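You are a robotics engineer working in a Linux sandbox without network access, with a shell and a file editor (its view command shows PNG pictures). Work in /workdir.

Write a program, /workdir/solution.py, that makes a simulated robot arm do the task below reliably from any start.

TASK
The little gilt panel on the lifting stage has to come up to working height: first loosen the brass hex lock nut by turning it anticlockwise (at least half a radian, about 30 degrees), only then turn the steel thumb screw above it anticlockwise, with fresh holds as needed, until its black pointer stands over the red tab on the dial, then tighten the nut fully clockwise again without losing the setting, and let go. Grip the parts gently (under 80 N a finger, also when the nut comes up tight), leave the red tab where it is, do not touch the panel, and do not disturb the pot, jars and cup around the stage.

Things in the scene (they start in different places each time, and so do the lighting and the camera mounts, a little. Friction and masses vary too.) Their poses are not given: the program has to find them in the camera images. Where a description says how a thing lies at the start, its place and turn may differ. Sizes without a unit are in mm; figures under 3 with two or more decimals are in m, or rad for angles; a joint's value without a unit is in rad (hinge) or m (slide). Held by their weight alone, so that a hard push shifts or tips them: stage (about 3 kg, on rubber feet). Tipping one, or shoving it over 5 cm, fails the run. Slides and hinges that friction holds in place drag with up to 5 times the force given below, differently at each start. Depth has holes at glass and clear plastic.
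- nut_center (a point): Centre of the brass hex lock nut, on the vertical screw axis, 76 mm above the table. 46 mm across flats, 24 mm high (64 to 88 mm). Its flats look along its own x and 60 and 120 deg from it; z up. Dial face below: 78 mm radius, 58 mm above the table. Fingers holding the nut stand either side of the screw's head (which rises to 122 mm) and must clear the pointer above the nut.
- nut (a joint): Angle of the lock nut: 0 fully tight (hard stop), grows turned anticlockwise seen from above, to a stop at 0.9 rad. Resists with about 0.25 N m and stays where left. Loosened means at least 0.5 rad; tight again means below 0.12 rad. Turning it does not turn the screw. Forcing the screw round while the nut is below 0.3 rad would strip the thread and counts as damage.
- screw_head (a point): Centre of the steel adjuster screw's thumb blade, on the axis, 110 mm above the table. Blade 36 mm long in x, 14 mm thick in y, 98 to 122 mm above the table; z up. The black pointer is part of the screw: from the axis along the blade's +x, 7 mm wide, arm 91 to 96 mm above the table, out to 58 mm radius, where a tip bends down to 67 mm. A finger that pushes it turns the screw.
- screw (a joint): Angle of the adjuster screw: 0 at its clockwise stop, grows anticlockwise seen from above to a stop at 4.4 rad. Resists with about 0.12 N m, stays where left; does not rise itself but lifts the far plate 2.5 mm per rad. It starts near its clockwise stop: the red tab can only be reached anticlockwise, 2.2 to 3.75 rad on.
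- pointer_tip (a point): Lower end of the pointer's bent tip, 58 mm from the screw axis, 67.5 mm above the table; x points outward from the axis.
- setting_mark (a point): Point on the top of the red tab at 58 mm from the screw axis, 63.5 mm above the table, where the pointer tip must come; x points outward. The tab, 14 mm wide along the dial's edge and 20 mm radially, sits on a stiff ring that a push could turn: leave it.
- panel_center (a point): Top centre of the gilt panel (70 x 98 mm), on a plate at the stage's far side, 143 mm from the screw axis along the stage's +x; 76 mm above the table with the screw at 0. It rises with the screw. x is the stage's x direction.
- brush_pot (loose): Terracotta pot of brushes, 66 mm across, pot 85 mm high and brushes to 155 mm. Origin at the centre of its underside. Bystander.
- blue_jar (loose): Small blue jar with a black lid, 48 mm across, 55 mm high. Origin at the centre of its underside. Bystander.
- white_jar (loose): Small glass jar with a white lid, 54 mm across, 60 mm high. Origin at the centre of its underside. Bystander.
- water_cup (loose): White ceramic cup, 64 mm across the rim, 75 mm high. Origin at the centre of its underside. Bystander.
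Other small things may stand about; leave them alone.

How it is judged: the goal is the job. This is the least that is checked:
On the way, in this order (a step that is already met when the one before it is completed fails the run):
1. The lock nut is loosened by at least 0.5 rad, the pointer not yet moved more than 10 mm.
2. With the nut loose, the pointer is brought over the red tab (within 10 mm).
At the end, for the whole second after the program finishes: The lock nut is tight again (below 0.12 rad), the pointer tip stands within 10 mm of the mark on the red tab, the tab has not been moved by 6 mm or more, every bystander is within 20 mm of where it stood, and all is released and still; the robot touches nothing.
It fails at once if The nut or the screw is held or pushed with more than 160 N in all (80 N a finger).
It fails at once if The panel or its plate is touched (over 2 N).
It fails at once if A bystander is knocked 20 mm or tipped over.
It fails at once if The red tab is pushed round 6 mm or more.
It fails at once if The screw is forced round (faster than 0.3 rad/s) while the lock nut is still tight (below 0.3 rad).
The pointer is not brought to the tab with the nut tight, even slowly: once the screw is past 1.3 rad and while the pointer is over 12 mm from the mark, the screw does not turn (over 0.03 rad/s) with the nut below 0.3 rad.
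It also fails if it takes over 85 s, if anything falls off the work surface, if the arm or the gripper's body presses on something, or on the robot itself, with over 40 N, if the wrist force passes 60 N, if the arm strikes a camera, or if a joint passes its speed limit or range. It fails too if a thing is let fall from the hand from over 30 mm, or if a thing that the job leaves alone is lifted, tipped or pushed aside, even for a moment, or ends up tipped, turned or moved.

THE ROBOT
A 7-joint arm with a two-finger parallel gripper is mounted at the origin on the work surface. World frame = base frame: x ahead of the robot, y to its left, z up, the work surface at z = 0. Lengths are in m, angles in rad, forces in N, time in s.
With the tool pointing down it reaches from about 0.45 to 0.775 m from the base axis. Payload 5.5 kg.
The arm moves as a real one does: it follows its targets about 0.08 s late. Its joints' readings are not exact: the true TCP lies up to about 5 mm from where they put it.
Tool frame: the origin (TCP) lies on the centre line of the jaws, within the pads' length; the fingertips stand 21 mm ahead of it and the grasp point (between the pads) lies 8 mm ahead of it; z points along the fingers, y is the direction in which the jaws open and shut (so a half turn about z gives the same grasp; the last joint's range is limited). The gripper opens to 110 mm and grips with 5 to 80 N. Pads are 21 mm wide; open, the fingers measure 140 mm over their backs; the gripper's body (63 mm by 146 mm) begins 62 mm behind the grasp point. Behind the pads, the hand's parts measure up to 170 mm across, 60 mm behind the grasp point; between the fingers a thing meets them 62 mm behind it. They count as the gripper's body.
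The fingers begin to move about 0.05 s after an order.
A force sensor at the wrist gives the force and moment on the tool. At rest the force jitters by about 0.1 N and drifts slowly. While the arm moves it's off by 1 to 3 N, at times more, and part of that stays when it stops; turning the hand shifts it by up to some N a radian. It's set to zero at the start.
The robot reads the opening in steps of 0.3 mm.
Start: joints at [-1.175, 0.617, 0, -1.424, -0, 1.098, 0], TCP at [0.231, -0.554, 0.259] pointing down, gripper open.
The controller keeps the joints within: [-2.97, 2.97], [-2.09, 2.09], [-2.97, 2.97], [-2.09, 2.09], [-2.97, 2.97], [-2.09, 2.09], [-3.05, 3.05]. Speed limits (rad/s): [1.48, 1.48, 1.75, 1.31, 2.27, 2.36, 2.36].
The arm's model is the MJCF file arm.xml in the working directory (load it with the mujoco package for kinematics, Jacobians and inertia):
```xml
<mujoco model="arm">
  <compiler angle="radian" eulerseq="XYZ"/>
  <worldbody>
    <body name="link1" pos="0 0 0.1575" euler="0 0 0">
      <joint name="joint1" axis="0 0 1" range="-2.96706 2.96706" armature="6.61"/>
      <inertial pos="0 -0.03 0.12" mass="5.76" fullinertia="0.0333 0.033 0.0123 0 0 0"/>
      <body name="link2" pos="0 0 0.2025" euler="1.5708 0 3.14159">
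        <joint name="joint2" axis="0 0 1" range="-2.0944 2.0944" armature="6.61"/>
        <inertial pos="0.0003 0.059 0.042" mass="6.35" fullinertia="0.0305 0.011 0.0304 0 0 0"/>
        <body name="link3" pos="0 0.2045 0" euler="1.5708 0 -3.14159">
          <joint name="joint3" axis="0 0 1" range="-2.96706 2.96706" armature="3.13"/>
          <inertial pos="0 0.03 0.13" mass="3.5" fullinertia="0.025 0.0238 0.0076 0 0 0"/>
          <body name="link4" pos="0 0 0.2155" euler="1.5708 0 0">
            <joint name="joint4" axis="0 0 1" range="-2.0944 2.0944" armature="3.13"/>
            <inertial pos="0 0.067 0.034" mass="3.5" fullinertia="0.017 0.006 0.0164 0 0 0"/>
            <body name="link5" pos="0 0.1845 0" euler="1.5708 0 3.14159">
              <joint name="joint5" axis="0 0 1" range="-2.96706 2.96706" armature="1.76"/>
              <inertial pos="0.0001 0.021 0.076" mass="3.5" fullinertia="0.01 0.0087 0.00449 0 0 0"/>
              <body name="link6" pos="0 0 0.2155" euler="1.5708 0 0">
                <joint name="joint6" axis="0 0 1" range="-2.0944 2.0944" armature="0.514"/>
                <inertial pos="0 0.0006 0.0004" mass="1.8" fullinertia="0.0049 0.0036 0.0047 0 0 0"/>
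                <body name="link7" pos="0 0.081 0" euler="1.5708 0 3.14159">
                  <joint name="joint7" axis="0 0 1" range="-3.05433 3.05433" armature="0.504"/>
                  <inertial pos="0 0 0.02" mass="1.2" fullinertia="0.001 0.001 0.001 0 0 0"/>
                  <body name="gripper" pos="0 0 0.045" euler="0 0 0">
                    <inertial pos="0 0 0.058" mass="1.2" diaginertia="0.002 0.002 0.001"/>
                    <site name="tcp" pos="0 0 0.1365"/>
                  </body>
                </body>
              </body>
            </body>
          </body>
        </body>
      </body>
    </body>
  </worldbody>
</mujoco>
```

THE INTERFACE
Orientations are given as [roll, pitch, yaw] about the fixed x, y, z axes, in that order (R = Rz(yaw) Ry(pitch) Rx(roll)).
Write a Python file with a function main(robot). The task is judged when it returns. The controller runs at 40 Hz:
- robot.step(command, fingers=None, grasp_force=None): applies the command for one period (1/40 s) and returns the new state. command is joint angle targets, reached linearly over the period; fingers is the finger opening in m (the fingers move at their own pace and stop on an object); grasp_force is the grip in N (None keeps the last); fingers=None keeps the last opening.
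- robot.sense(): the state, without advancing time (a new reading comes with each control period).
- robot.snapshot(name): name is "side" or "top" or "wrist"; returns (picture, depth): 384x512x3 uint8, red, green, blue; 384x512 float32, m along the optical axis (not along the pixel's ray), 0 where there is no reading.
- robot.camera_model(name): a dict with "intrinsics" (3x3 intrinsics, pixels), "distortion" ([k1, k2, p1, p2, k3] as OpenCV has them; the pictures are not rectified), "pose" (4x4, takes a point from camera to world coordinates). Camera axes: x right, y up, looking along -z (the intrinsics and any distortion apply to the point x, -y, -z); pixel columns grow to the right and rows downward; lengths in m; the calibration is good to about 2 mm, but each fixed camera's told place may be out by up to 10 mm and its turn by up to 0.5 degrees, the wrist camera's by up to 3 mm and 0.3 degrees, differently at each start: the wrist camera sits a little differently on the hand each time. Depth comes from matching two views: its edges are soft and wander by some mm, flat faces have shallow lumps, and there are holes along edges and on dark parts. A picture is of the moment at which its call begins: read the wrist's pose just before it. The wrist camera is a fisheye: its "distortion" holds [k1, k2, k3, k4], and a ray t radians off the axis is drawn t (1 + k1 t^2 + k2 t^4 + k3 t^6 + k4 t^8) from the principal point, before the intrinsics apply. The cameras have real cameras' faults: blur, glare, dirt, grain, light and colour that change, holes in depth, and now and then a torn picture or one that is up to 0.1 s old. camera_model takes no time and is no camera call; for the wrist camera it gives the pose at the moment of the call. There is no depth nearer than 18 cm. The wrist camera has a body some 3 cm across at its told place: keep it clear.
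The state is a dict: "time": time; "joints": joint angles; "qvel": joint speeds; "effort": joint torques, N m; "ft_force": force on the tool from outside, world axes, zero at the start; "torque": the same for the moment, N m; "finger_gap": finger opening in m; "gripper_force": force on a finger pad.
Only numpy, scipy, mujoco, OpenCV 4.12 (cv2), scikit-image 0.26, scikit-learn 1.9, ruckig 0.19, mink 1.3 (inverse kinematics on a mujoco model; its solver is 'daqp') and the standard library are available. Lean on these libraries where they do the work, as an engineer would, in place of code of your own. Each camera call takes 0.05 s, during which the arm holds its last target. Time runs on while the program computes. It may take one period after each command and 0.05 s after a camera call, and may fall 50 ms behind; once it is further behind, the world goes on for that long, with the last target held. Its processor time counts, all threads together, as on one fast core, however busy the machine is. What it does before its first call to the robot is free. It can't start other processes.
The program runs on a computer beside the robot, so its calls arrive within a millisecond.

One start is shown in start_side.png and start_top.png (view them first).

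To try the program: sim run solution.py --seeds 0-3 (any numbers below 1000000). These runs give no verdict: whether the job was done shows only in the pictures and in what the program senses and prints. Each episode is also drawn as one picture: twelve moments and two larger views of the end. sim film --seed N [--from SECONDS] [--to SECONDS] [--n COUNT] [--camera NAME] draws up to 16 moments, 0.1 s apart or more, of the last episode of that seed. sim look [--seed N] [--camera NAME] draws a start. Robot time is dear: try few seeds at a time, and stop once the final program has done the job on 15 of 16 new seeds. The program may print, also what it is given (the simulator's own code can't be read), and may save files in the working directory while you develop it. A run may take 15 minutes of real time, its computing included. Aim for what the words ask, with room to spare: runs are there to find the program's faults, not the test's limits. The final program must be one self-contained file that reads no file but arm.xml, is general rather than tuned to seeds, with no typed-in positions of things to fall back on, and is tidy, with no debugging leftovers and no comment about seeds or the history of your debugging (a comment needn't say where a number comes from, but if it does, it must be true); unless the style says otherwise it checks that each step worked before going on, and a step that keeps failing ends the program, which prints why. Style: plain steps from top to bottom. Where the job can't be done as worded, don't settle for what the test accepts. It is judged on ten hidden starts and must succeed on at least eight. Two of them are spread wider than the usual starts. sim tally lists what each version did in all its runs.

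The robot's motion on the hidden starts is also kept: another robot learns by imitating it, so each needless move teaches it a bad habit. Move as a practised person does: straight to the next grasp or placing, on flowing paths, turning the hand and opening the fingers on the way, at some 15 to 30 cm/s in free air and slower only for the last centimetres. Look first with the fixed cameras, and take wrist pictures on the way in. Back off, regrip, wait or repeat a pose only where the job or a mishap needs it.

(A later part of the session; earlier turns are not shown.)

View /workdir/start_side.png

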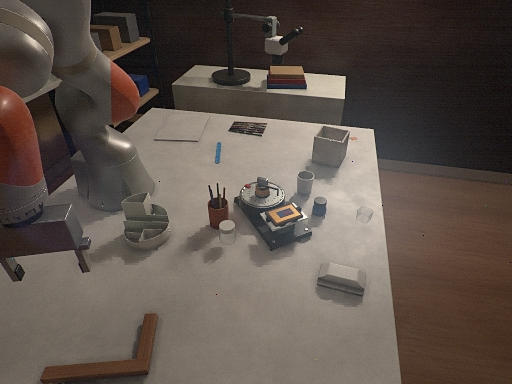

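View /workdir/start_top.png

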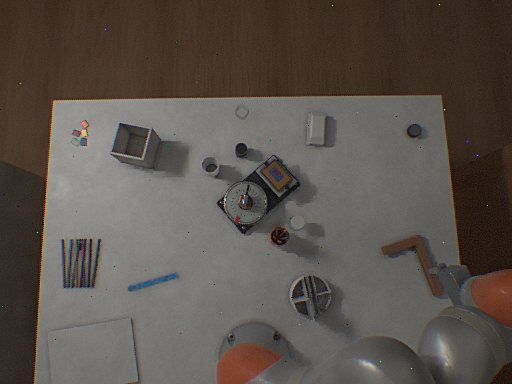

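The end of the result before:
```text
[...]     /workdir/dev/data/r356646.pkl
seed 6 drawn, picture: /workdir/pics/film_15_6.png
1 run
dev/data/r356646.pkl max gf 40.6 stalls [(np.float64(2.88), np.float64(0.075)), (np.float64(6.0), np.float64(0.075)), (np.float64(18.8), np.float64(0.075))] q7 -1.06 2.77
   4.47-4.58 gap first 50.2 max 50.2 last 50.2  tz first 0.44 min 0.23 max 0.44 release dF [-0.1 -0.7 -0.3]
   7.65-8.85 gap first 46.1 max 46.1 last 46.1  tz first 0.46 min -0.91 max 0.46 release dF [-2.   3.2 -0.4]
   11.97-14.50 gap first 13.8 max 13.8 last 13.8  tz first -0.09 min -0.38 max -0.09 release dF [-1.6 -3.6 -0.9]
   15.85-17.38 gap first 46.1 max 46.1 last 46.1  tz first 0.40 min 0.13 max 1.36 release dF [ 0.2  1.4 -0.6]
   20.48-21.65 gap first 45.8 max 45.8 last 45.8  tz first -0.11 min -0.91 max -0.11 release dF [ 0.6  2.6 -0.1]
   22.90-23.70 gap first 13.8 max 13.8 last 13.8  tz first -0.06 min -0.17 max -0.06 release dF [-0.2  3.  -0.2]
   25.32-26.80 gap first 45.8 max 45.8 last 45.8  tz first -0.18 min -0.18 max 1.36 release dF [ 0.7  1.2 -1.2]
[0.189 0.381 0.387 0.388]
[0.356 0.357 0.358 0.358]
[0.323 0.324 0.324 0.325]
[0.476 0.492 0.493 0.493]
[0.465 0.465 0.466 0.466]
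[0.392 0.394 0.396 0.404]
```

```bash
cd /workdir; sed -n '215,520p' solution.py; sim run solution.py --seeds 100-107 | grep -v drawn
```

```text
    angles, radii = np.radians(np.arange(0, 360, 0.5)), np.linspace(0.030, 0.054, 7)

    def brightness(aside):
        points = polar(centre, radii, angles[:, None] + aside / radii, table + POINTER_Z)
        return np.log(picture.read(picture.grey, points) + 10)

    spoke = (brightness(-0.0015) + brightness(0.0015)) / 2
    contrast = (np.minimum(brightness(-0.008), brightness(0.008)) - spoke).mean(axis=1)
    contrast = ndimage.gaussian_filter1d(contrast, 3, mode="wrap")
    if contrast.max() < 0.08:
        raise Failure("the pointer cannot be made out")
    return angles[contrast.argmax()]


def refine_pointer(cloud, centre, table, heading):
    """Sharpen the pointer's heading with the depth of its arm, if the dark arm gives any."""
    points = cloud[abs(cloud[..., 2] - table - POINTER_Z) < 0.005][:, :2] - centre
    radius, aside = np.hypot(*points.T), wrap(np.arctan2(points[:, 1], points[:, 0]) - heading)
    on_arm = (radius > 0.030) & (radius < 0.055) & (abs(aside) < 0.3)
    return heading + aside[on_arm].mean() if on_arm.sum() > 40 else heading


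def find_tab(picture, centre, table):
    """Heading of the red tab: midway between its two sides."""
    angles, radii = np.radians(np.arange(0, 360, 0.5)), np.linspace(0.058, 0.070, 5)
    redness = picture.read(picture.redness, polar(centre, radii, angles[:, None], table + TAB_Z)).mean(axis=1)
    redness -= np.median(redness)
    aside = wrap(angles - angles[redness.argmax()])
    red = aside[(abs(aside) < 0.3) & (redness >= redness.max() / 2)]
    if redness.max() < 0.1 or np.ptp(red) < 0.1:
        raise Failure("the red tab cannot be made out")
    return angles[redness.argmax()] + (red.min() + red.max()) / 2


def find_flat(picture, cloud, centre, table):
    """Heading of one of the nut's flats: where six straight edges best match its top in depth."""
    headings = np.radians(np.arange(0, 60, 2))
    normals = headings[:, None, None] + np.radians(np.arange(0, 360, 60))[:, None]
    out = NUT_WIDTH / 2 + np.linspace(-0.003, 0.003, 13)[:, None, None, None]
    along = np.linspace(-0.011, 0.011, 7)
    below_top = table + NUT_TOP - cloud[..., 2]
    drop = np.where(below_top < -0.003, np.nan, np.clip((below_top - 0.002) / 0.016, 0, 1))
    profile = picture.read(drop, polar(centre, np.hypot(out, along), normals + np.arctan2(along, out),
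                                       table + NUT_TOP))
    sharpness = np.nan_to_num(profile[4:] - profile[:-4]).mean(axis=-1).max(axis=0).sum(axis=1)
    sixfold = np.mean(sharpness * np.exp(6j * headings))
    if abs(sixfold) < 0.08:
        raise Failure("the nut's flats cannot be made out")
    return np.angle(sixfold) / 6


def look_from_above(robot):
    """Rough place of the screw's axis and heading of the pointer."""
    picture = Picture(robot, "top")
    centre, table = find_dial(picture.cloud())
    return centre, find_pointer(picture, centre, table)


def look_closely(arm, camera_shift, before=None):
    """Measure the stage with the hand at rest above it.

    Later looks keep the tab's first heading, as the pointer hides the tab once it stands over it.
    """
    picture = Picture(arm.robot, "wrist", arm.tool()[:3, :3] @ camera_shift)
    cloud = picture.cloud()
    centre, table = fit_rim(picture, cloud, arm.pose[:2])
    pointer = refine_pointer(cloud, centre, table, find_pointer(picture, centre, table))
    flat = find_flat(picture, cloud, centre, table)
    if before is None:
        return Stage(centre, table, pointer, find_tab(picture, centre, table), flat)
    return Stage(centre, table, pointer, before.tab, flat, before.loosened)


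# ------------------------------------------------------------------ moving

def to_arm_axes(pose):
    """Bearing, reach, height and last joint of a hand pose."""
    bearing = np.arctan2(pose[1], pose[0])
    return np.array([bearing, np.hypot(pose[0], pose[1]), pose[2], bearing + np.pi - pose[3]])


def from_arm_axes(axes):
    return np.r_[polar((0, 0), axes[1], axes[0], axes[2]), axes[0] + np.pi - axes[3]]


def smooth_path(travel, speed, acceleration, end_speed=0.0):
    """Jerk-limited offsets from zero to travel, one row per control period."""
    size = len(travel)
    request, path = ruckig.InputParameter(size), ruckig.Trajectory(size)
    request.current_position, request.target_position = [0.0] * size, list(travel)
    request.target_velocity = list(end_speed * np.sign(travel))
    request.max_velocity, request.max_acceleration = list(speed), list(acceleration)
    request.max_jerk = [7 * limit for limit in acceleration]
    request.synchronization = ruckig.Synchronization.Phase
    ruckig.Ruckig(size).calculate(request, path)
    times = np.linspace(0, path.duration, int(path.duration / DT) + 2)[1:]
    return np.array([path.at_time(time)[0] for time in times])


class Arm:
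    """Moves the downward-pointing hand and feels what it holds."""

    def __init__(self, robot):
        self.configuration = mink.Configuration(mujoco.MjModel.from_xml_path("arm.xml"))
        self.reach = mink.FrameTask("tcp", "site", position_cost=1.0, orientation_cost=0.3)
        self.elbow_up = mink.PostureTask(self.configuration.model, cost=[0, 0, 1, 0, 0, 0, 0])
        self.elbow_up.set_target(np.zeros(7))
        self.robot = robot
        self.state = robot.sense()
        joints = self.state["joints"]
        self.configuration.update(joints)
        self.pose = np.r_[self.tool()[:3, 3], joints[0] + np.pi - joints[6]]
        self.free_readings = []
        self.turning_bias = self.fixed_bias = np.zeros(3)
        self.torque_bias = 0.0

    def tool(self):
        return self.configuration.get_transform_frame_to_world("tcp", "site").as_matrix()

    def step(self, pose, fingers=None, grip=None):
        turn = mink.SO3.from_rpy_radians(np.pi, 0, pose[3])
        self.reach.set_target(mink.SE3.from_rotation_and_translation(turn, pose[:3]))
        for _ in range(2):
            velocity = mink.solve_ik(self.configuration, [self.reach, self.elbow_up], DT, "daqp", 1e-8, limits=[])
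            self.configuration.integrate_inplace(velocity, DT)
        self.pose = np.array(pose)
        self.state = self.robot.step(self.configuration.q, fingers, grip)

    def settle(self, seconds, fingers=None):
        for _ in range(round(seconds / DT)):
            self.step(self.pose, fingers)

    def move(self, *goals, fingers=None):
        """Move the empty hand through the goals, each leg starting 0.3 s before the last one ends."""
        stops = np.array([to_arm_axes(pose) for pose in (self.pose, *goals)])
        reach = stops[:, 1].max()
        path = stops[:1]
        for travel in np.diff(stops, axis=0):
            leg = smooth_path(travel, [0.3 / reach, 0.15, 0.15, 2.0], [0.7 / reach, 0.5, 0.6, 6.0])
            overlap = min(round(0.3 / DT), len(path) - 1, len(leg))
            path = np.vstack([path, np.tile(path[-1], (len(leg) - overlap, 1))])
            path[-len(leg):] += leg
        unloaded = self.state["ft_force"][2]
        for axes in path[1:]:
            self.step(from_arm_axes(axes), fingers)
            self.free_readings.append((self.hand_axes(), self.state["ft_force"]))
            if self.state["ft_force"][2] - unloaded > 15:
                raise Failure("the hand came down on something")

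    def yaw(self):
        """The hand's heading by the joints' readings, which trail the commands."""
        joints = self.state["joints"]
        return joints[0] + np.pi - joints[6]

    def hand_axes(self):
        return mink.SO3.from_z_radians(self.yaw()).as_matrix()

    def tare(self):
        """The force reading's offset has a part that turns with the hand: fit it to the free moves."""
        axes, forces = (np.array(column) for column in zip(*self.free_readings))
        fit = np.vstack([(axes - axes.mean(axis=0)).reshape(-1, 3), 0.5 * np.eye(3)])
        self.turning_bias = np.linalg.lstsq(fit, np.r_[(forces - forces.mean(axis=0)).ravel(), 0, 0, 0])[0]
        self.fixed_bias = self.state["ft_force"] - self.hand_axes() @ self.turning_bias
        self.torque_bias = self.state["torque"][2]

    def force(self):
        return self.state["ft_force"] - self.hand_axes() @ self.turning_bias - self.fixed_bias

    def torque(self):
        """Moment on the hand, anticlockwise seen from above."""
        return self.state["torque"][2] - self.torque_bias

    def comply(self, yaw, fingers=None, grip=None):
        """One step to the given yaw, giving way to force so that the hand stays on the screw's axis."""
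        force = self.force()
        excess = force * max(0.0, 1 - 1.5 / max(np.linalg.norm(force), 1e-6))
        velocity = np.clip(0.0003 * excess, -0.008, 0.008)
        self.step(np.r_[self.pose[:3] + velocity * DT, yaw], fingers, grip)

    def grasp(self, width, grip):
        """Close on a part, slowly over the last millimetres, and check that the pads lie flat on it."""
        self.settle(0.1, width + 0.008)
        self.tare()
        for count in range(round(1.5 / DT)):
            self.comply(self.pose[3], max(width + 0.008 - 0.002 * count, 0.0), grip)
            if self.state["gripper_force"] > 0.8 * grip:
                break
        self.comply(self.pose[3], 0.0)
        if not self.holds(width):
            raise Failure(f"no sound grip: fingers {self.state['finger_gap'] * 1000:.1f} mm apart "
                          f"on a part {width * 1000:.0f} mm wide")

    def holds(self, width):
        """The pads lie flat on the part, and it does not push the hand aside."""
        return abs(self.state["finger_gap"] - width) < 0.0022 and np.linalg.norm(self.force()) < 35

    def turn(self, angle, width, speed, torque_limit, end_speed=0.0):
        """Turn the held part and return its drag; stop early if it jams or slips in the fingers."""
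        start, torques = self.pose[3], []
        for offset in smooth_path([angle], [speed], [4.0], end_speed)[:, 0]:
            self.comply(start + offset)
            torques.append(abs(self.torque()))
            if torques[-1] > torque_limit or not self.holds(width):
                self.stop_turning()
                break
        return np.median(torques[len(torques) // 2:])

    def stop_turning(self):
        """Stay where the hand is now, so that it does not press on to the yaw last ordered."""
        self.pose[3] = self.yaw()

    def release(self):
        """Open the fingers, waiting only until they are off the part."""
        for _ in range(round(1.5 / DT)):
            if self.state["finger_gap"] > CLEAR_GAP - 0.012:
                break
            self.step(self.pose, CLEAR_GAP)


# ------------------------------------------------------------------ the job

def nearest_hold(arm, centre, yaw, turns):
    """Of the same grasp's half turns, the nearest from which the wrist can make the turns, or None."""
    yaws = arm.pose[3] + wrap(yaw - arm.pose[3], np.pi) + np.pi * np.arange(-2, 3)
    fitting = [yaw for yaw in yaws
               if all(abs(to_arm_axes([*centre, 0, yaw + turn])[3]) < WRIST_RANGE for turn in (0, *turns))]
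    return min(fitting, key=lambda yaw: abs(yaw - arm.pose[3]), default=None)


def nut_hold(arm, stage, turn):
    """Yaw on the pair of flats that keeps the fingers furthest from the pointer during the turn."""
    ideal = stage.pointer - turn / 2
    yaw = ideal + wrap(stage.flat + np.pi / 2 - ideal, np.pi / 3)
    return nearest_hold(arm, stage.centre, yaw, [turn, turn - OVERRUN])


def hover(arm, centre, pointer):
    """Go above the stage, turned for the nut, on the half turn that leaves most anticlockwise travel."""
    spare = np.pi / 6 + 0.15    # to turn on to the flats once they have been seen
    most_clockwise = np.arctan2(centre[1], centre[0]) + np.pi - WRIST_RANGE + spare
    arm.move(np.r_[centre, LOOK_Z, most_clockwise + (pointer - LOOSEN / 2 - most_clockwise) % np.pi])
    arm.settle(0.2)


def go_to_hold(arm, stage, height, yaw):
    """Line the fingers up while they are above the pointer, then bring them to the height."""
    if arm.pose[2] > LOOK_Z - 0.02:
        line_up = [stage.pose(LOOK_Z - 0.05, yaw)]
    else:
        line_up = [stage.pose(BLADE_HOLD_Z, arm.pose[3]), stage.pose(BLADE_HOLD_Z, yaw)]
    arm.move(*line_up, stage.pose(height, yaw), fingers=CLEAR_GAP)


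def loosen_nut(arm, stage):
    """Returns the nut's drag."""
    turn = LOOSEN - stage.loosened
    yaw = nut_hold(arm, stage, turn)
    go_to_hold(arm, stage, NUT_HOLD_Z, yaw)
    arm.grasp(NUT_WIDTH, NUT_GRIP)
    drag = arm.turn(turn, NUT_WIDTH, speed=1.0, torque_limit=2.0)
    arm.settle(0.05)
    stage.nut_turned(arm.yaw() - yaw)
    stage.centre = arm.pose[:2]
    arm.release()
    if stage.loosened < LOOSEN - 0.05:
        raise Failure(f"the nut stuck or slipped at {stage.loosened:.2f} rad")
    print(f"nut loosened by {stage.loosened:.2f} rad against {drag:.2f} N m")
    return drag


def set_pointer(arm, stage):
    # The way to the tab is anticlockwise, unless the pointer has only just passed it.
    remaining = wrap(stage.tab - stage.pointer - 2.4) + 2.4
    holds = 1 if nearest_hold(arm, stage.centre, stage.pointer, [remaining]) is not None else 2
    turn = remaining / holds
    for _ in range(holds):
        yaw = nearest_hold(arm, stage.centre, stage.pointer, [turn])
        go_to_hold(arm, stage, BLADE_HOLD_Z, yaw)
        arm.grasp(BLADE_WIDTH, BLADE_GRIP)
        drag = arm.turn(turn, BLADE_WIDTH, speed=1.6, torque_limit=1.3)
        arm.settle(0.05)
        turned = arm.yaw() - yaw
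        stage.pointer += turned
        arm.release()
        if abs(turned - turn) > 0.05:
            raise Failure(f"the screw stuck or slipped after {turned:.2f} of {turn:.2f} rad")
        print(f"screw turned by {turned:.2f} rad against {drag:.2f} N m")


def tighten_nut(arm, stage, drag):
    """Turn the nut most of the way back, then creep on until its stop is felt."""
    turn, seated, creep = -stage.loosened, drag + SEATING_TORQUE, 0.18
    yaw = nut_hold(arm, stage, turn)
    go_to_hold(arm, stage, NUT_HOLD_Z, yaw)
    arm.grasp(NUT_WIDTH, NUT_GRIP)
    if turn < -0.1:
        arm.turn(turn + 0.06, NUT_WIDTH, speed=1.0, torque_limit=seated + 0.2, end_speed=creep)
    while arm.torque() < seated and arm.holds(NUT_WIDTH) and arm.pose[3] > yaw + turn - OVERRUN:
        arm.comply(arm.pose[3] - creep * DT)
    torque = arm.torque()
    stage.nut_turned(arm.yaw() - yaw)
    arm.stop_turning()
    arm.release()
    report = f"{torque:.2f} N m, {stage.loosened:+.2f} rad from where it started"
    if torque < seated or stage.loosened > 0.09:
        raise Failure(f"the nut did not come up tight: {report}")
seed 100: ran (17.6 s)
  peaks (forces smoothed over 0.04 s; joint_speed as a share of its limit): {'wrist_N': 7.38, 'joint_speed': 0.84}
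  printed:
    nut loosened by 0.65 rad against 0.37 N m
    screw turned by 3.43 rad against 0.23 N m
    nut tight: 0.98 N m, -0.03 rad from where it started
    pointer 0.1 mm from the mark
    done
seed 101: ran (17.62 s)
  peaks (forces smoothed over 0.04 s; joint_speed as a share of its limit): {'wrist_N': 4.86, 'joint_speed': 0.83}
  printed:
    nut loosened by 0.65 rad against 0.31 N m
    screw turned by 3.43 rad against 0.24 N m
    nut tight: 0.87 N m, -0.01 rad from where it started
    pointer 0.2 mm from the mark
    done
seed 102: ran (18.25 s)
  peaks (forces smoothed over 0.04 s; joint_speed as a share of its limit): {'wrist_N': 4.29, 'joint_speed': 0.84}
  printed:
    nut loosened by 0.65 rad against 0.74 N m
    screw turned by 3.50 rad against 0.17 N m
    nut tight: 1.38 N m, -0.03 rad from where it started
    pointer 0.9 mm from the mark
    done
seed 103: ran (17.02 s)
  peaks (forces smoothed over 0.04 s; joint_speed as a share of its limit): {'wrist_N': 7.82, 'joint_speed': 0.84}
  printed:
    nut loosened by 0.65 rad against 0.99 N m
    screw turned by 2.78 rad against 0.05 N m
    nut tight: 1.57 N m, -0.04 rad from where it started
    pointer 1.6 mm from the mark
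    done
seed 104: ran (19.72 s)
  peaks (forces smoothed over 0.04 s; joint_speed as a share of its limit): {'wrist_N': 10.07, 'joint_speed': 0.84}
  printed:
    nut loosened by 0.65 rad against 0.28 N m
    screw turned by 1.84 rad against 0.19 N m
    screw turned by 1.84 rad against 0.13 N m
    nut tight: 0.91 N m, -0.03 rad from where it started
    pointer 1.0 mm from the mark
    done
seed 105: ran (18.15 s)
  peaks (forces smoothed over 0.04 s; joint_speed as a share of its limit): {'wrist_N': 9.79, 'joint_speed': 0.84}
  printed:
    nut loosened by 0.65 rad against 0.90 N m
    screw turned by 2.92 rad against 0.18 N m
    nut tight: 1.39 N m, -0.05 rad from where it started
    pointer 0.5 mm from the mark
    done
seed 106: ran (18.22 s)
  peaks (forces smoothed over 0.04 s; joint_speed as a share of its limit): {'wrist_N': 10.39, 'joint_speed': 0.84}
  printed:
    nut loosened by 0.65 rad against 0.43 N m
    screw turned by 1.44 rad against 0.11 N m
    screw turned by 1.44 rad against 0.24 N m
    nut tight: 0.80 N m, -0.03 rad from where it started
    pointer 0.3 mm from the mark
    done
seed 107: ran (17.6 s, 0.07 s of it while the program computed)
  peaks (forces smoothed over 0.04 s; joint_speed as a share of its limit): {'wrist_N': 10.51, 'joint_speed': 0.84}
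  printed:
    nut loosened by 0.65 rad against 1.03 N m
    screw turned by 3.37 rad against 0.12 N m
    nut tight: 1.41 N m, -0.02 rad from where it started
    pointer 0.6 mm from the mark
    done
8 run
```

```bash
cd /workdir; sim run solution.py --seeds 108-115; sed -n '520,570p' solution.py; sim tally
```

```text
seed 108: ran (16.62 s)
  peaks (forces smoothed over 0.04 s; joint_speed as a share of its limit): {'wrist_N': 7.23, 'joint_speed': 0.84}
  printed:
    nut loosened by 0.65 rad against 1.01 N m
    screw turned by 2.57 rad against 0.18 N m
    nut tight: 1.38 N m, -0.01 rad from where it started
    pointer 1.5 mm from the mark
    done
seed 109: ran (16.07 s)
  peaks (forces smoothed over 0.04 s; joint_speed as a share of its limit): {'wrist_N': 11.11, 'joint_speed': 0.67}
  printed:
    nut loosened by 0.65 rad against 0.39 N m
    screw turned by 2.34 rad against 0.29 N m
    nut tight: 0.79 N m, -0.04 rad from where it started
    pointer 0.3 mm from the mark
    done
seed 110: ran (15.37 s)
  peaks (forces smoothed over 0.04 s; joint_speed as a share of its limit): {'wrist_N': 11.09, 'joint_speed': 0.67}
  printed:
    nut loosened by 0.65 rad against 0.89 N m
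    screw turned by 2.66 rad against 0.31 N m
    nut tight: 1.35 N m, -0.03 rad from where it started
    pointer 2.0 mm from the mark
    done
seed 111: ran (17.3 s)
  peaks (forces smoothed over 0.04 s; joint_speed as a share of its limit): {'wrist_N': 6.77, 'joint_speed': 0.84}
  printed:
    nut loosened by 0.65 rad against 0.38 N m
    screw turned by 3.39 rad against 0.16 N m
    nut tight: 0.93 N m, -0.05 rad from where it started
    pointer 0.3 mm from the mark
    done
seed 112: ran (16.0 s)
  peaks (forces smoothed over 0.04 s; joint_speed as a share of its limit): {'wrist_N': 5.77, 'joint_speed': 0.67}
  printed:
    nut loosened by 0.65 rad against 0.39 N m
    screw turned by 2.50 rad against 0.15 N m
    nut tight: 0.96 N m, -0.02 rad from where it started
    pointer 0.6 mm from the mark
    done
seed 113: ran (15.05 s)
  peaks (forces smoothed over 0.04 s; joint_speed as a share of its limit): {'wrist_N': 6.3, 'joint_speed': 0.67}
  printed:
    nut loosened by 0.65 rad against 0.97 N m
    screw turned by 2.55 rad against 0.14 N m
    nut tight: 1.61 N m, -0.05 rad from where it started
    pointer 1.6 mm from the mark
    done
seed 114: ran (15.75 s)
  peaks (forces smoothed over 0.04 s; joint_speed as a share of its limit): {'wrist_N': 8.28, 'joint_speed': 0.84}
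  printed:
    nut loosened by 0.65 rad against 0.93 N m
    screw turned by 2.97 rad against 0.20 N m
    nut tight: 1.34 N m, -0.02 rad from where it started
    pointer 0.5 mm from the mark
    done
seed 115: ran (17.45 s)
  peaks (forces smoothed over 0.04 s; joint_speed as a share of its limit): {'wrist_N': 9.82, 'joint_speed': 0.84}
  printed:
    nut loosened by 0.65 rad against 0.92 N m
    screw turned by 3.46 rad against 0.07 N m
    nut tight: 1.28 N m, -0.05 rad from where it started
    pointer 2.2 mm from the mark
    done
seed 108 drawn, picture: /workdir/pics/film_31_108.png
seed 109 drawn, picture: /workdir/pics/film_31_109.png
seed 110 drawn, picture: /workdir/pics/film_31_110.png
seed 111 drawn, picture: /workdir/pics/film_31_111.png
seed 112 drawn, picture: /workdir/pics/film_31_112.png
seed 113 drawn, picture: /workdir/pics/film_31_113.png
seed 114 drawn, picture: /workdir/pics/film_31_114.png
seed 115 drawn, picture: /workdir/pics/film_31_115.png
8 run
        raise Failure(f"the nut did not come up tight: {report}")
    stage.loosened = 0.0
    print(f"nut tight: {report}")


def withdraw(arm):
    arm.release()
    arm.move(np.r_[arm.pose[:2], LOOK_Z, arm.pose[3]], fingers=FULL_GAP)
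    arm.settle(0.2)


def main(robot):
    arm = Arm(robot)

    def withdraw_and_look():
        nonlocal stage
        withdraw(arm)
        stage = with_retries(lambda: look_closely(arm, camera_shift, stage), tries=6)

    try:
        centre, pointer = with_retries(lambda: look_from_above(robot), tries=6)
        camera_shift = calibrate_wrist_camera(arm)
        hover(arm, centre, pointer)
        stage = with_retries(lambda: look_closely(arm, camera_shift), tries=6)
        for _ in range(2):
            drag = with_retries(lambda: loosen_nut(arm, stage), withdraw_and_look)
            with_retries(lambda: set_pointer(arm, stage), withdraw_and_look)
            with_retries(lambda: tighten_nut(arm, stage, drag), withdraw_and_look)
            withdraw_and_look()
            print(f"pointer {stage.miss() * 1000:.1f} mm from the mark")
            if stage.miss() < ON_MARK:
                print("done")
                return
        raise Failure("the pointer keeps missing the mark")
    except Failure as reason:
        arm.release()
        print(f"stopped: {reason}")
version 1, dev/probe.py: 6 runs, on seeds 0-5; peak wrist force 0 N, highest fall 0 mm, largest shift of a thing to be left alone 0 mm
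version 2, dev/probe2.py: 3 runs, on seeds 0-2; peak wrist force 2 N, highest fall 0 mm, largest shift of a thing to be left alone 0 mm
version 3, dev/logged.py: 1 runs, on seeds 1; peak wrist force 7 N, highest fall 0 mm, largest shift of a thing to be left alone 0 mm
version 4, dev/logged.py: 4 runs, on seeds 2-5; peak wrist force 9 N, highest fall 0 mm, largest shift of a thing to be left alone 1 mm
version 5, dev/faulty.py: 1 runs, on seeds 6; peak wrist force 7 N, highest fall 0 mm, largest shift of a thing to be left alone 2 mm
version 6, solution.py as it stands: 16 runs, on seeds 100-115; peak wrist force 11 N, highest fall 0 mm, largest shift of a thing to be left alone 1 mm
```

```bash
cd /workdir; python - <<'E'
import cv2,numpy as np,glob
fs=sorted(glob.glob('pics/film_*_1[01][0-9].png')); print(len(fs))
t=[cv2.resize(cv2.imread(f)[760:1000,140:460],(400,300),interpolation=cv2.INTER_CUBIC) for f in fs]
cv2.imwrite('/tmp/m.png',np.vstack([np.hstack(t[i:i+4]) for i in range(0,16,4)]))
E
sim film --seed 6 --from 3 --to 28 --n 12 --camera wrist
```

View /tmp/m.png

View /workdir/pics/film_15_6.png

```text
16
picture: /workdir/pics/part_1_6.png
```

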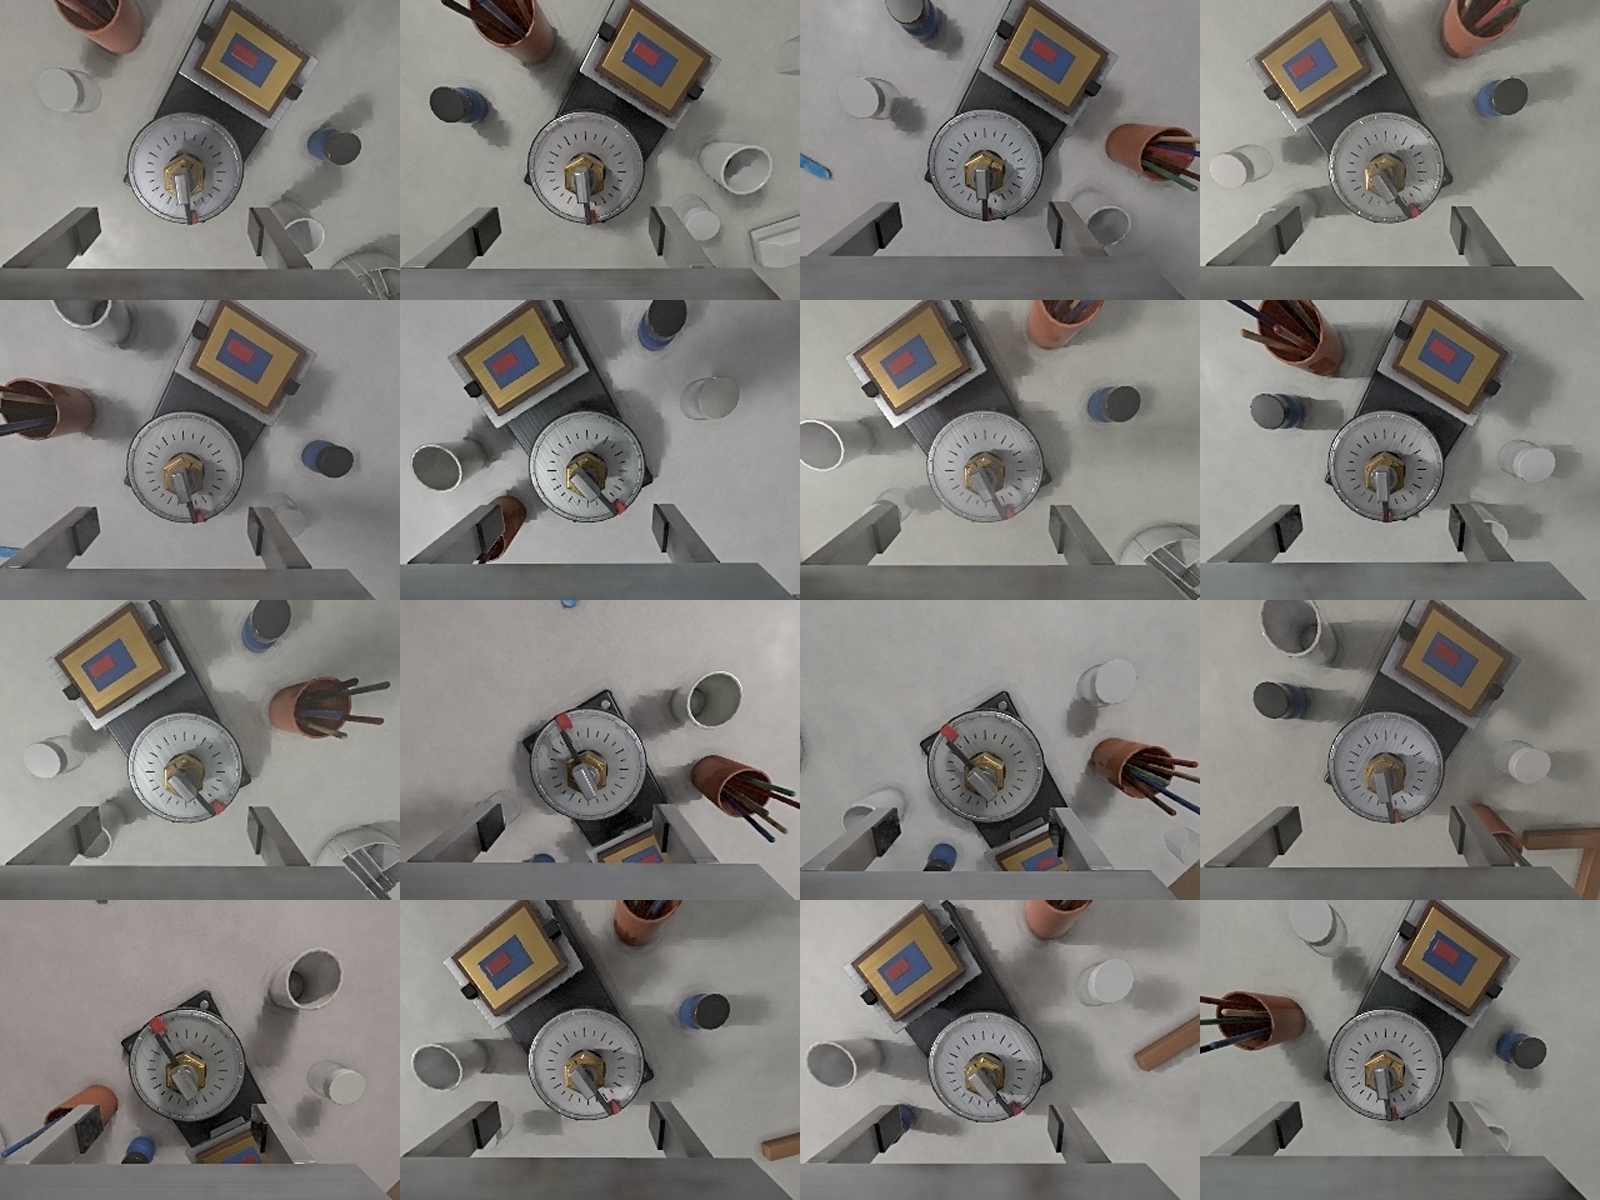

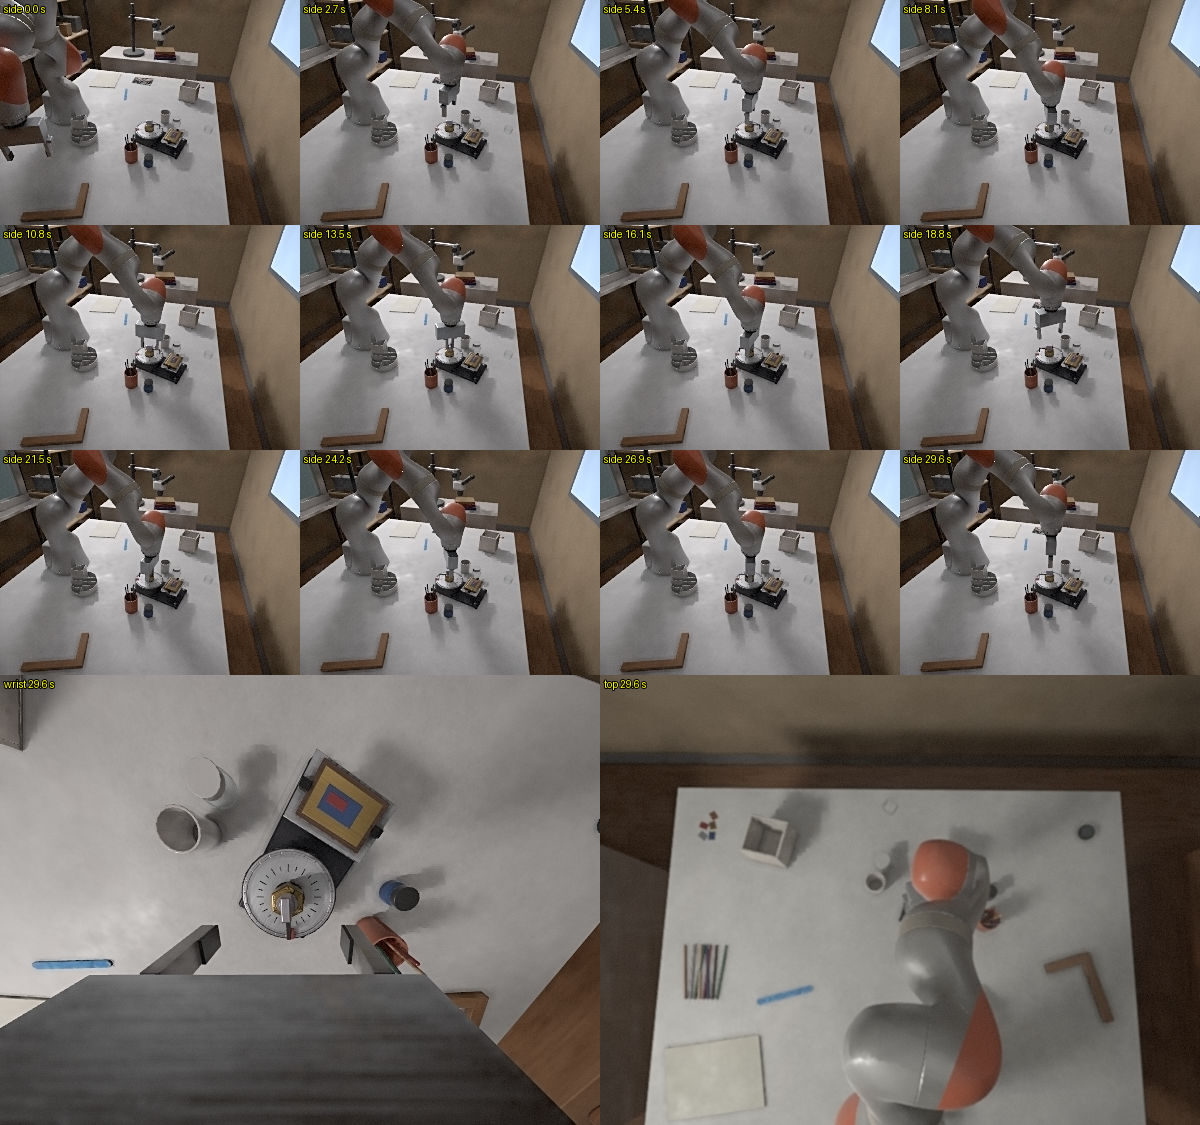

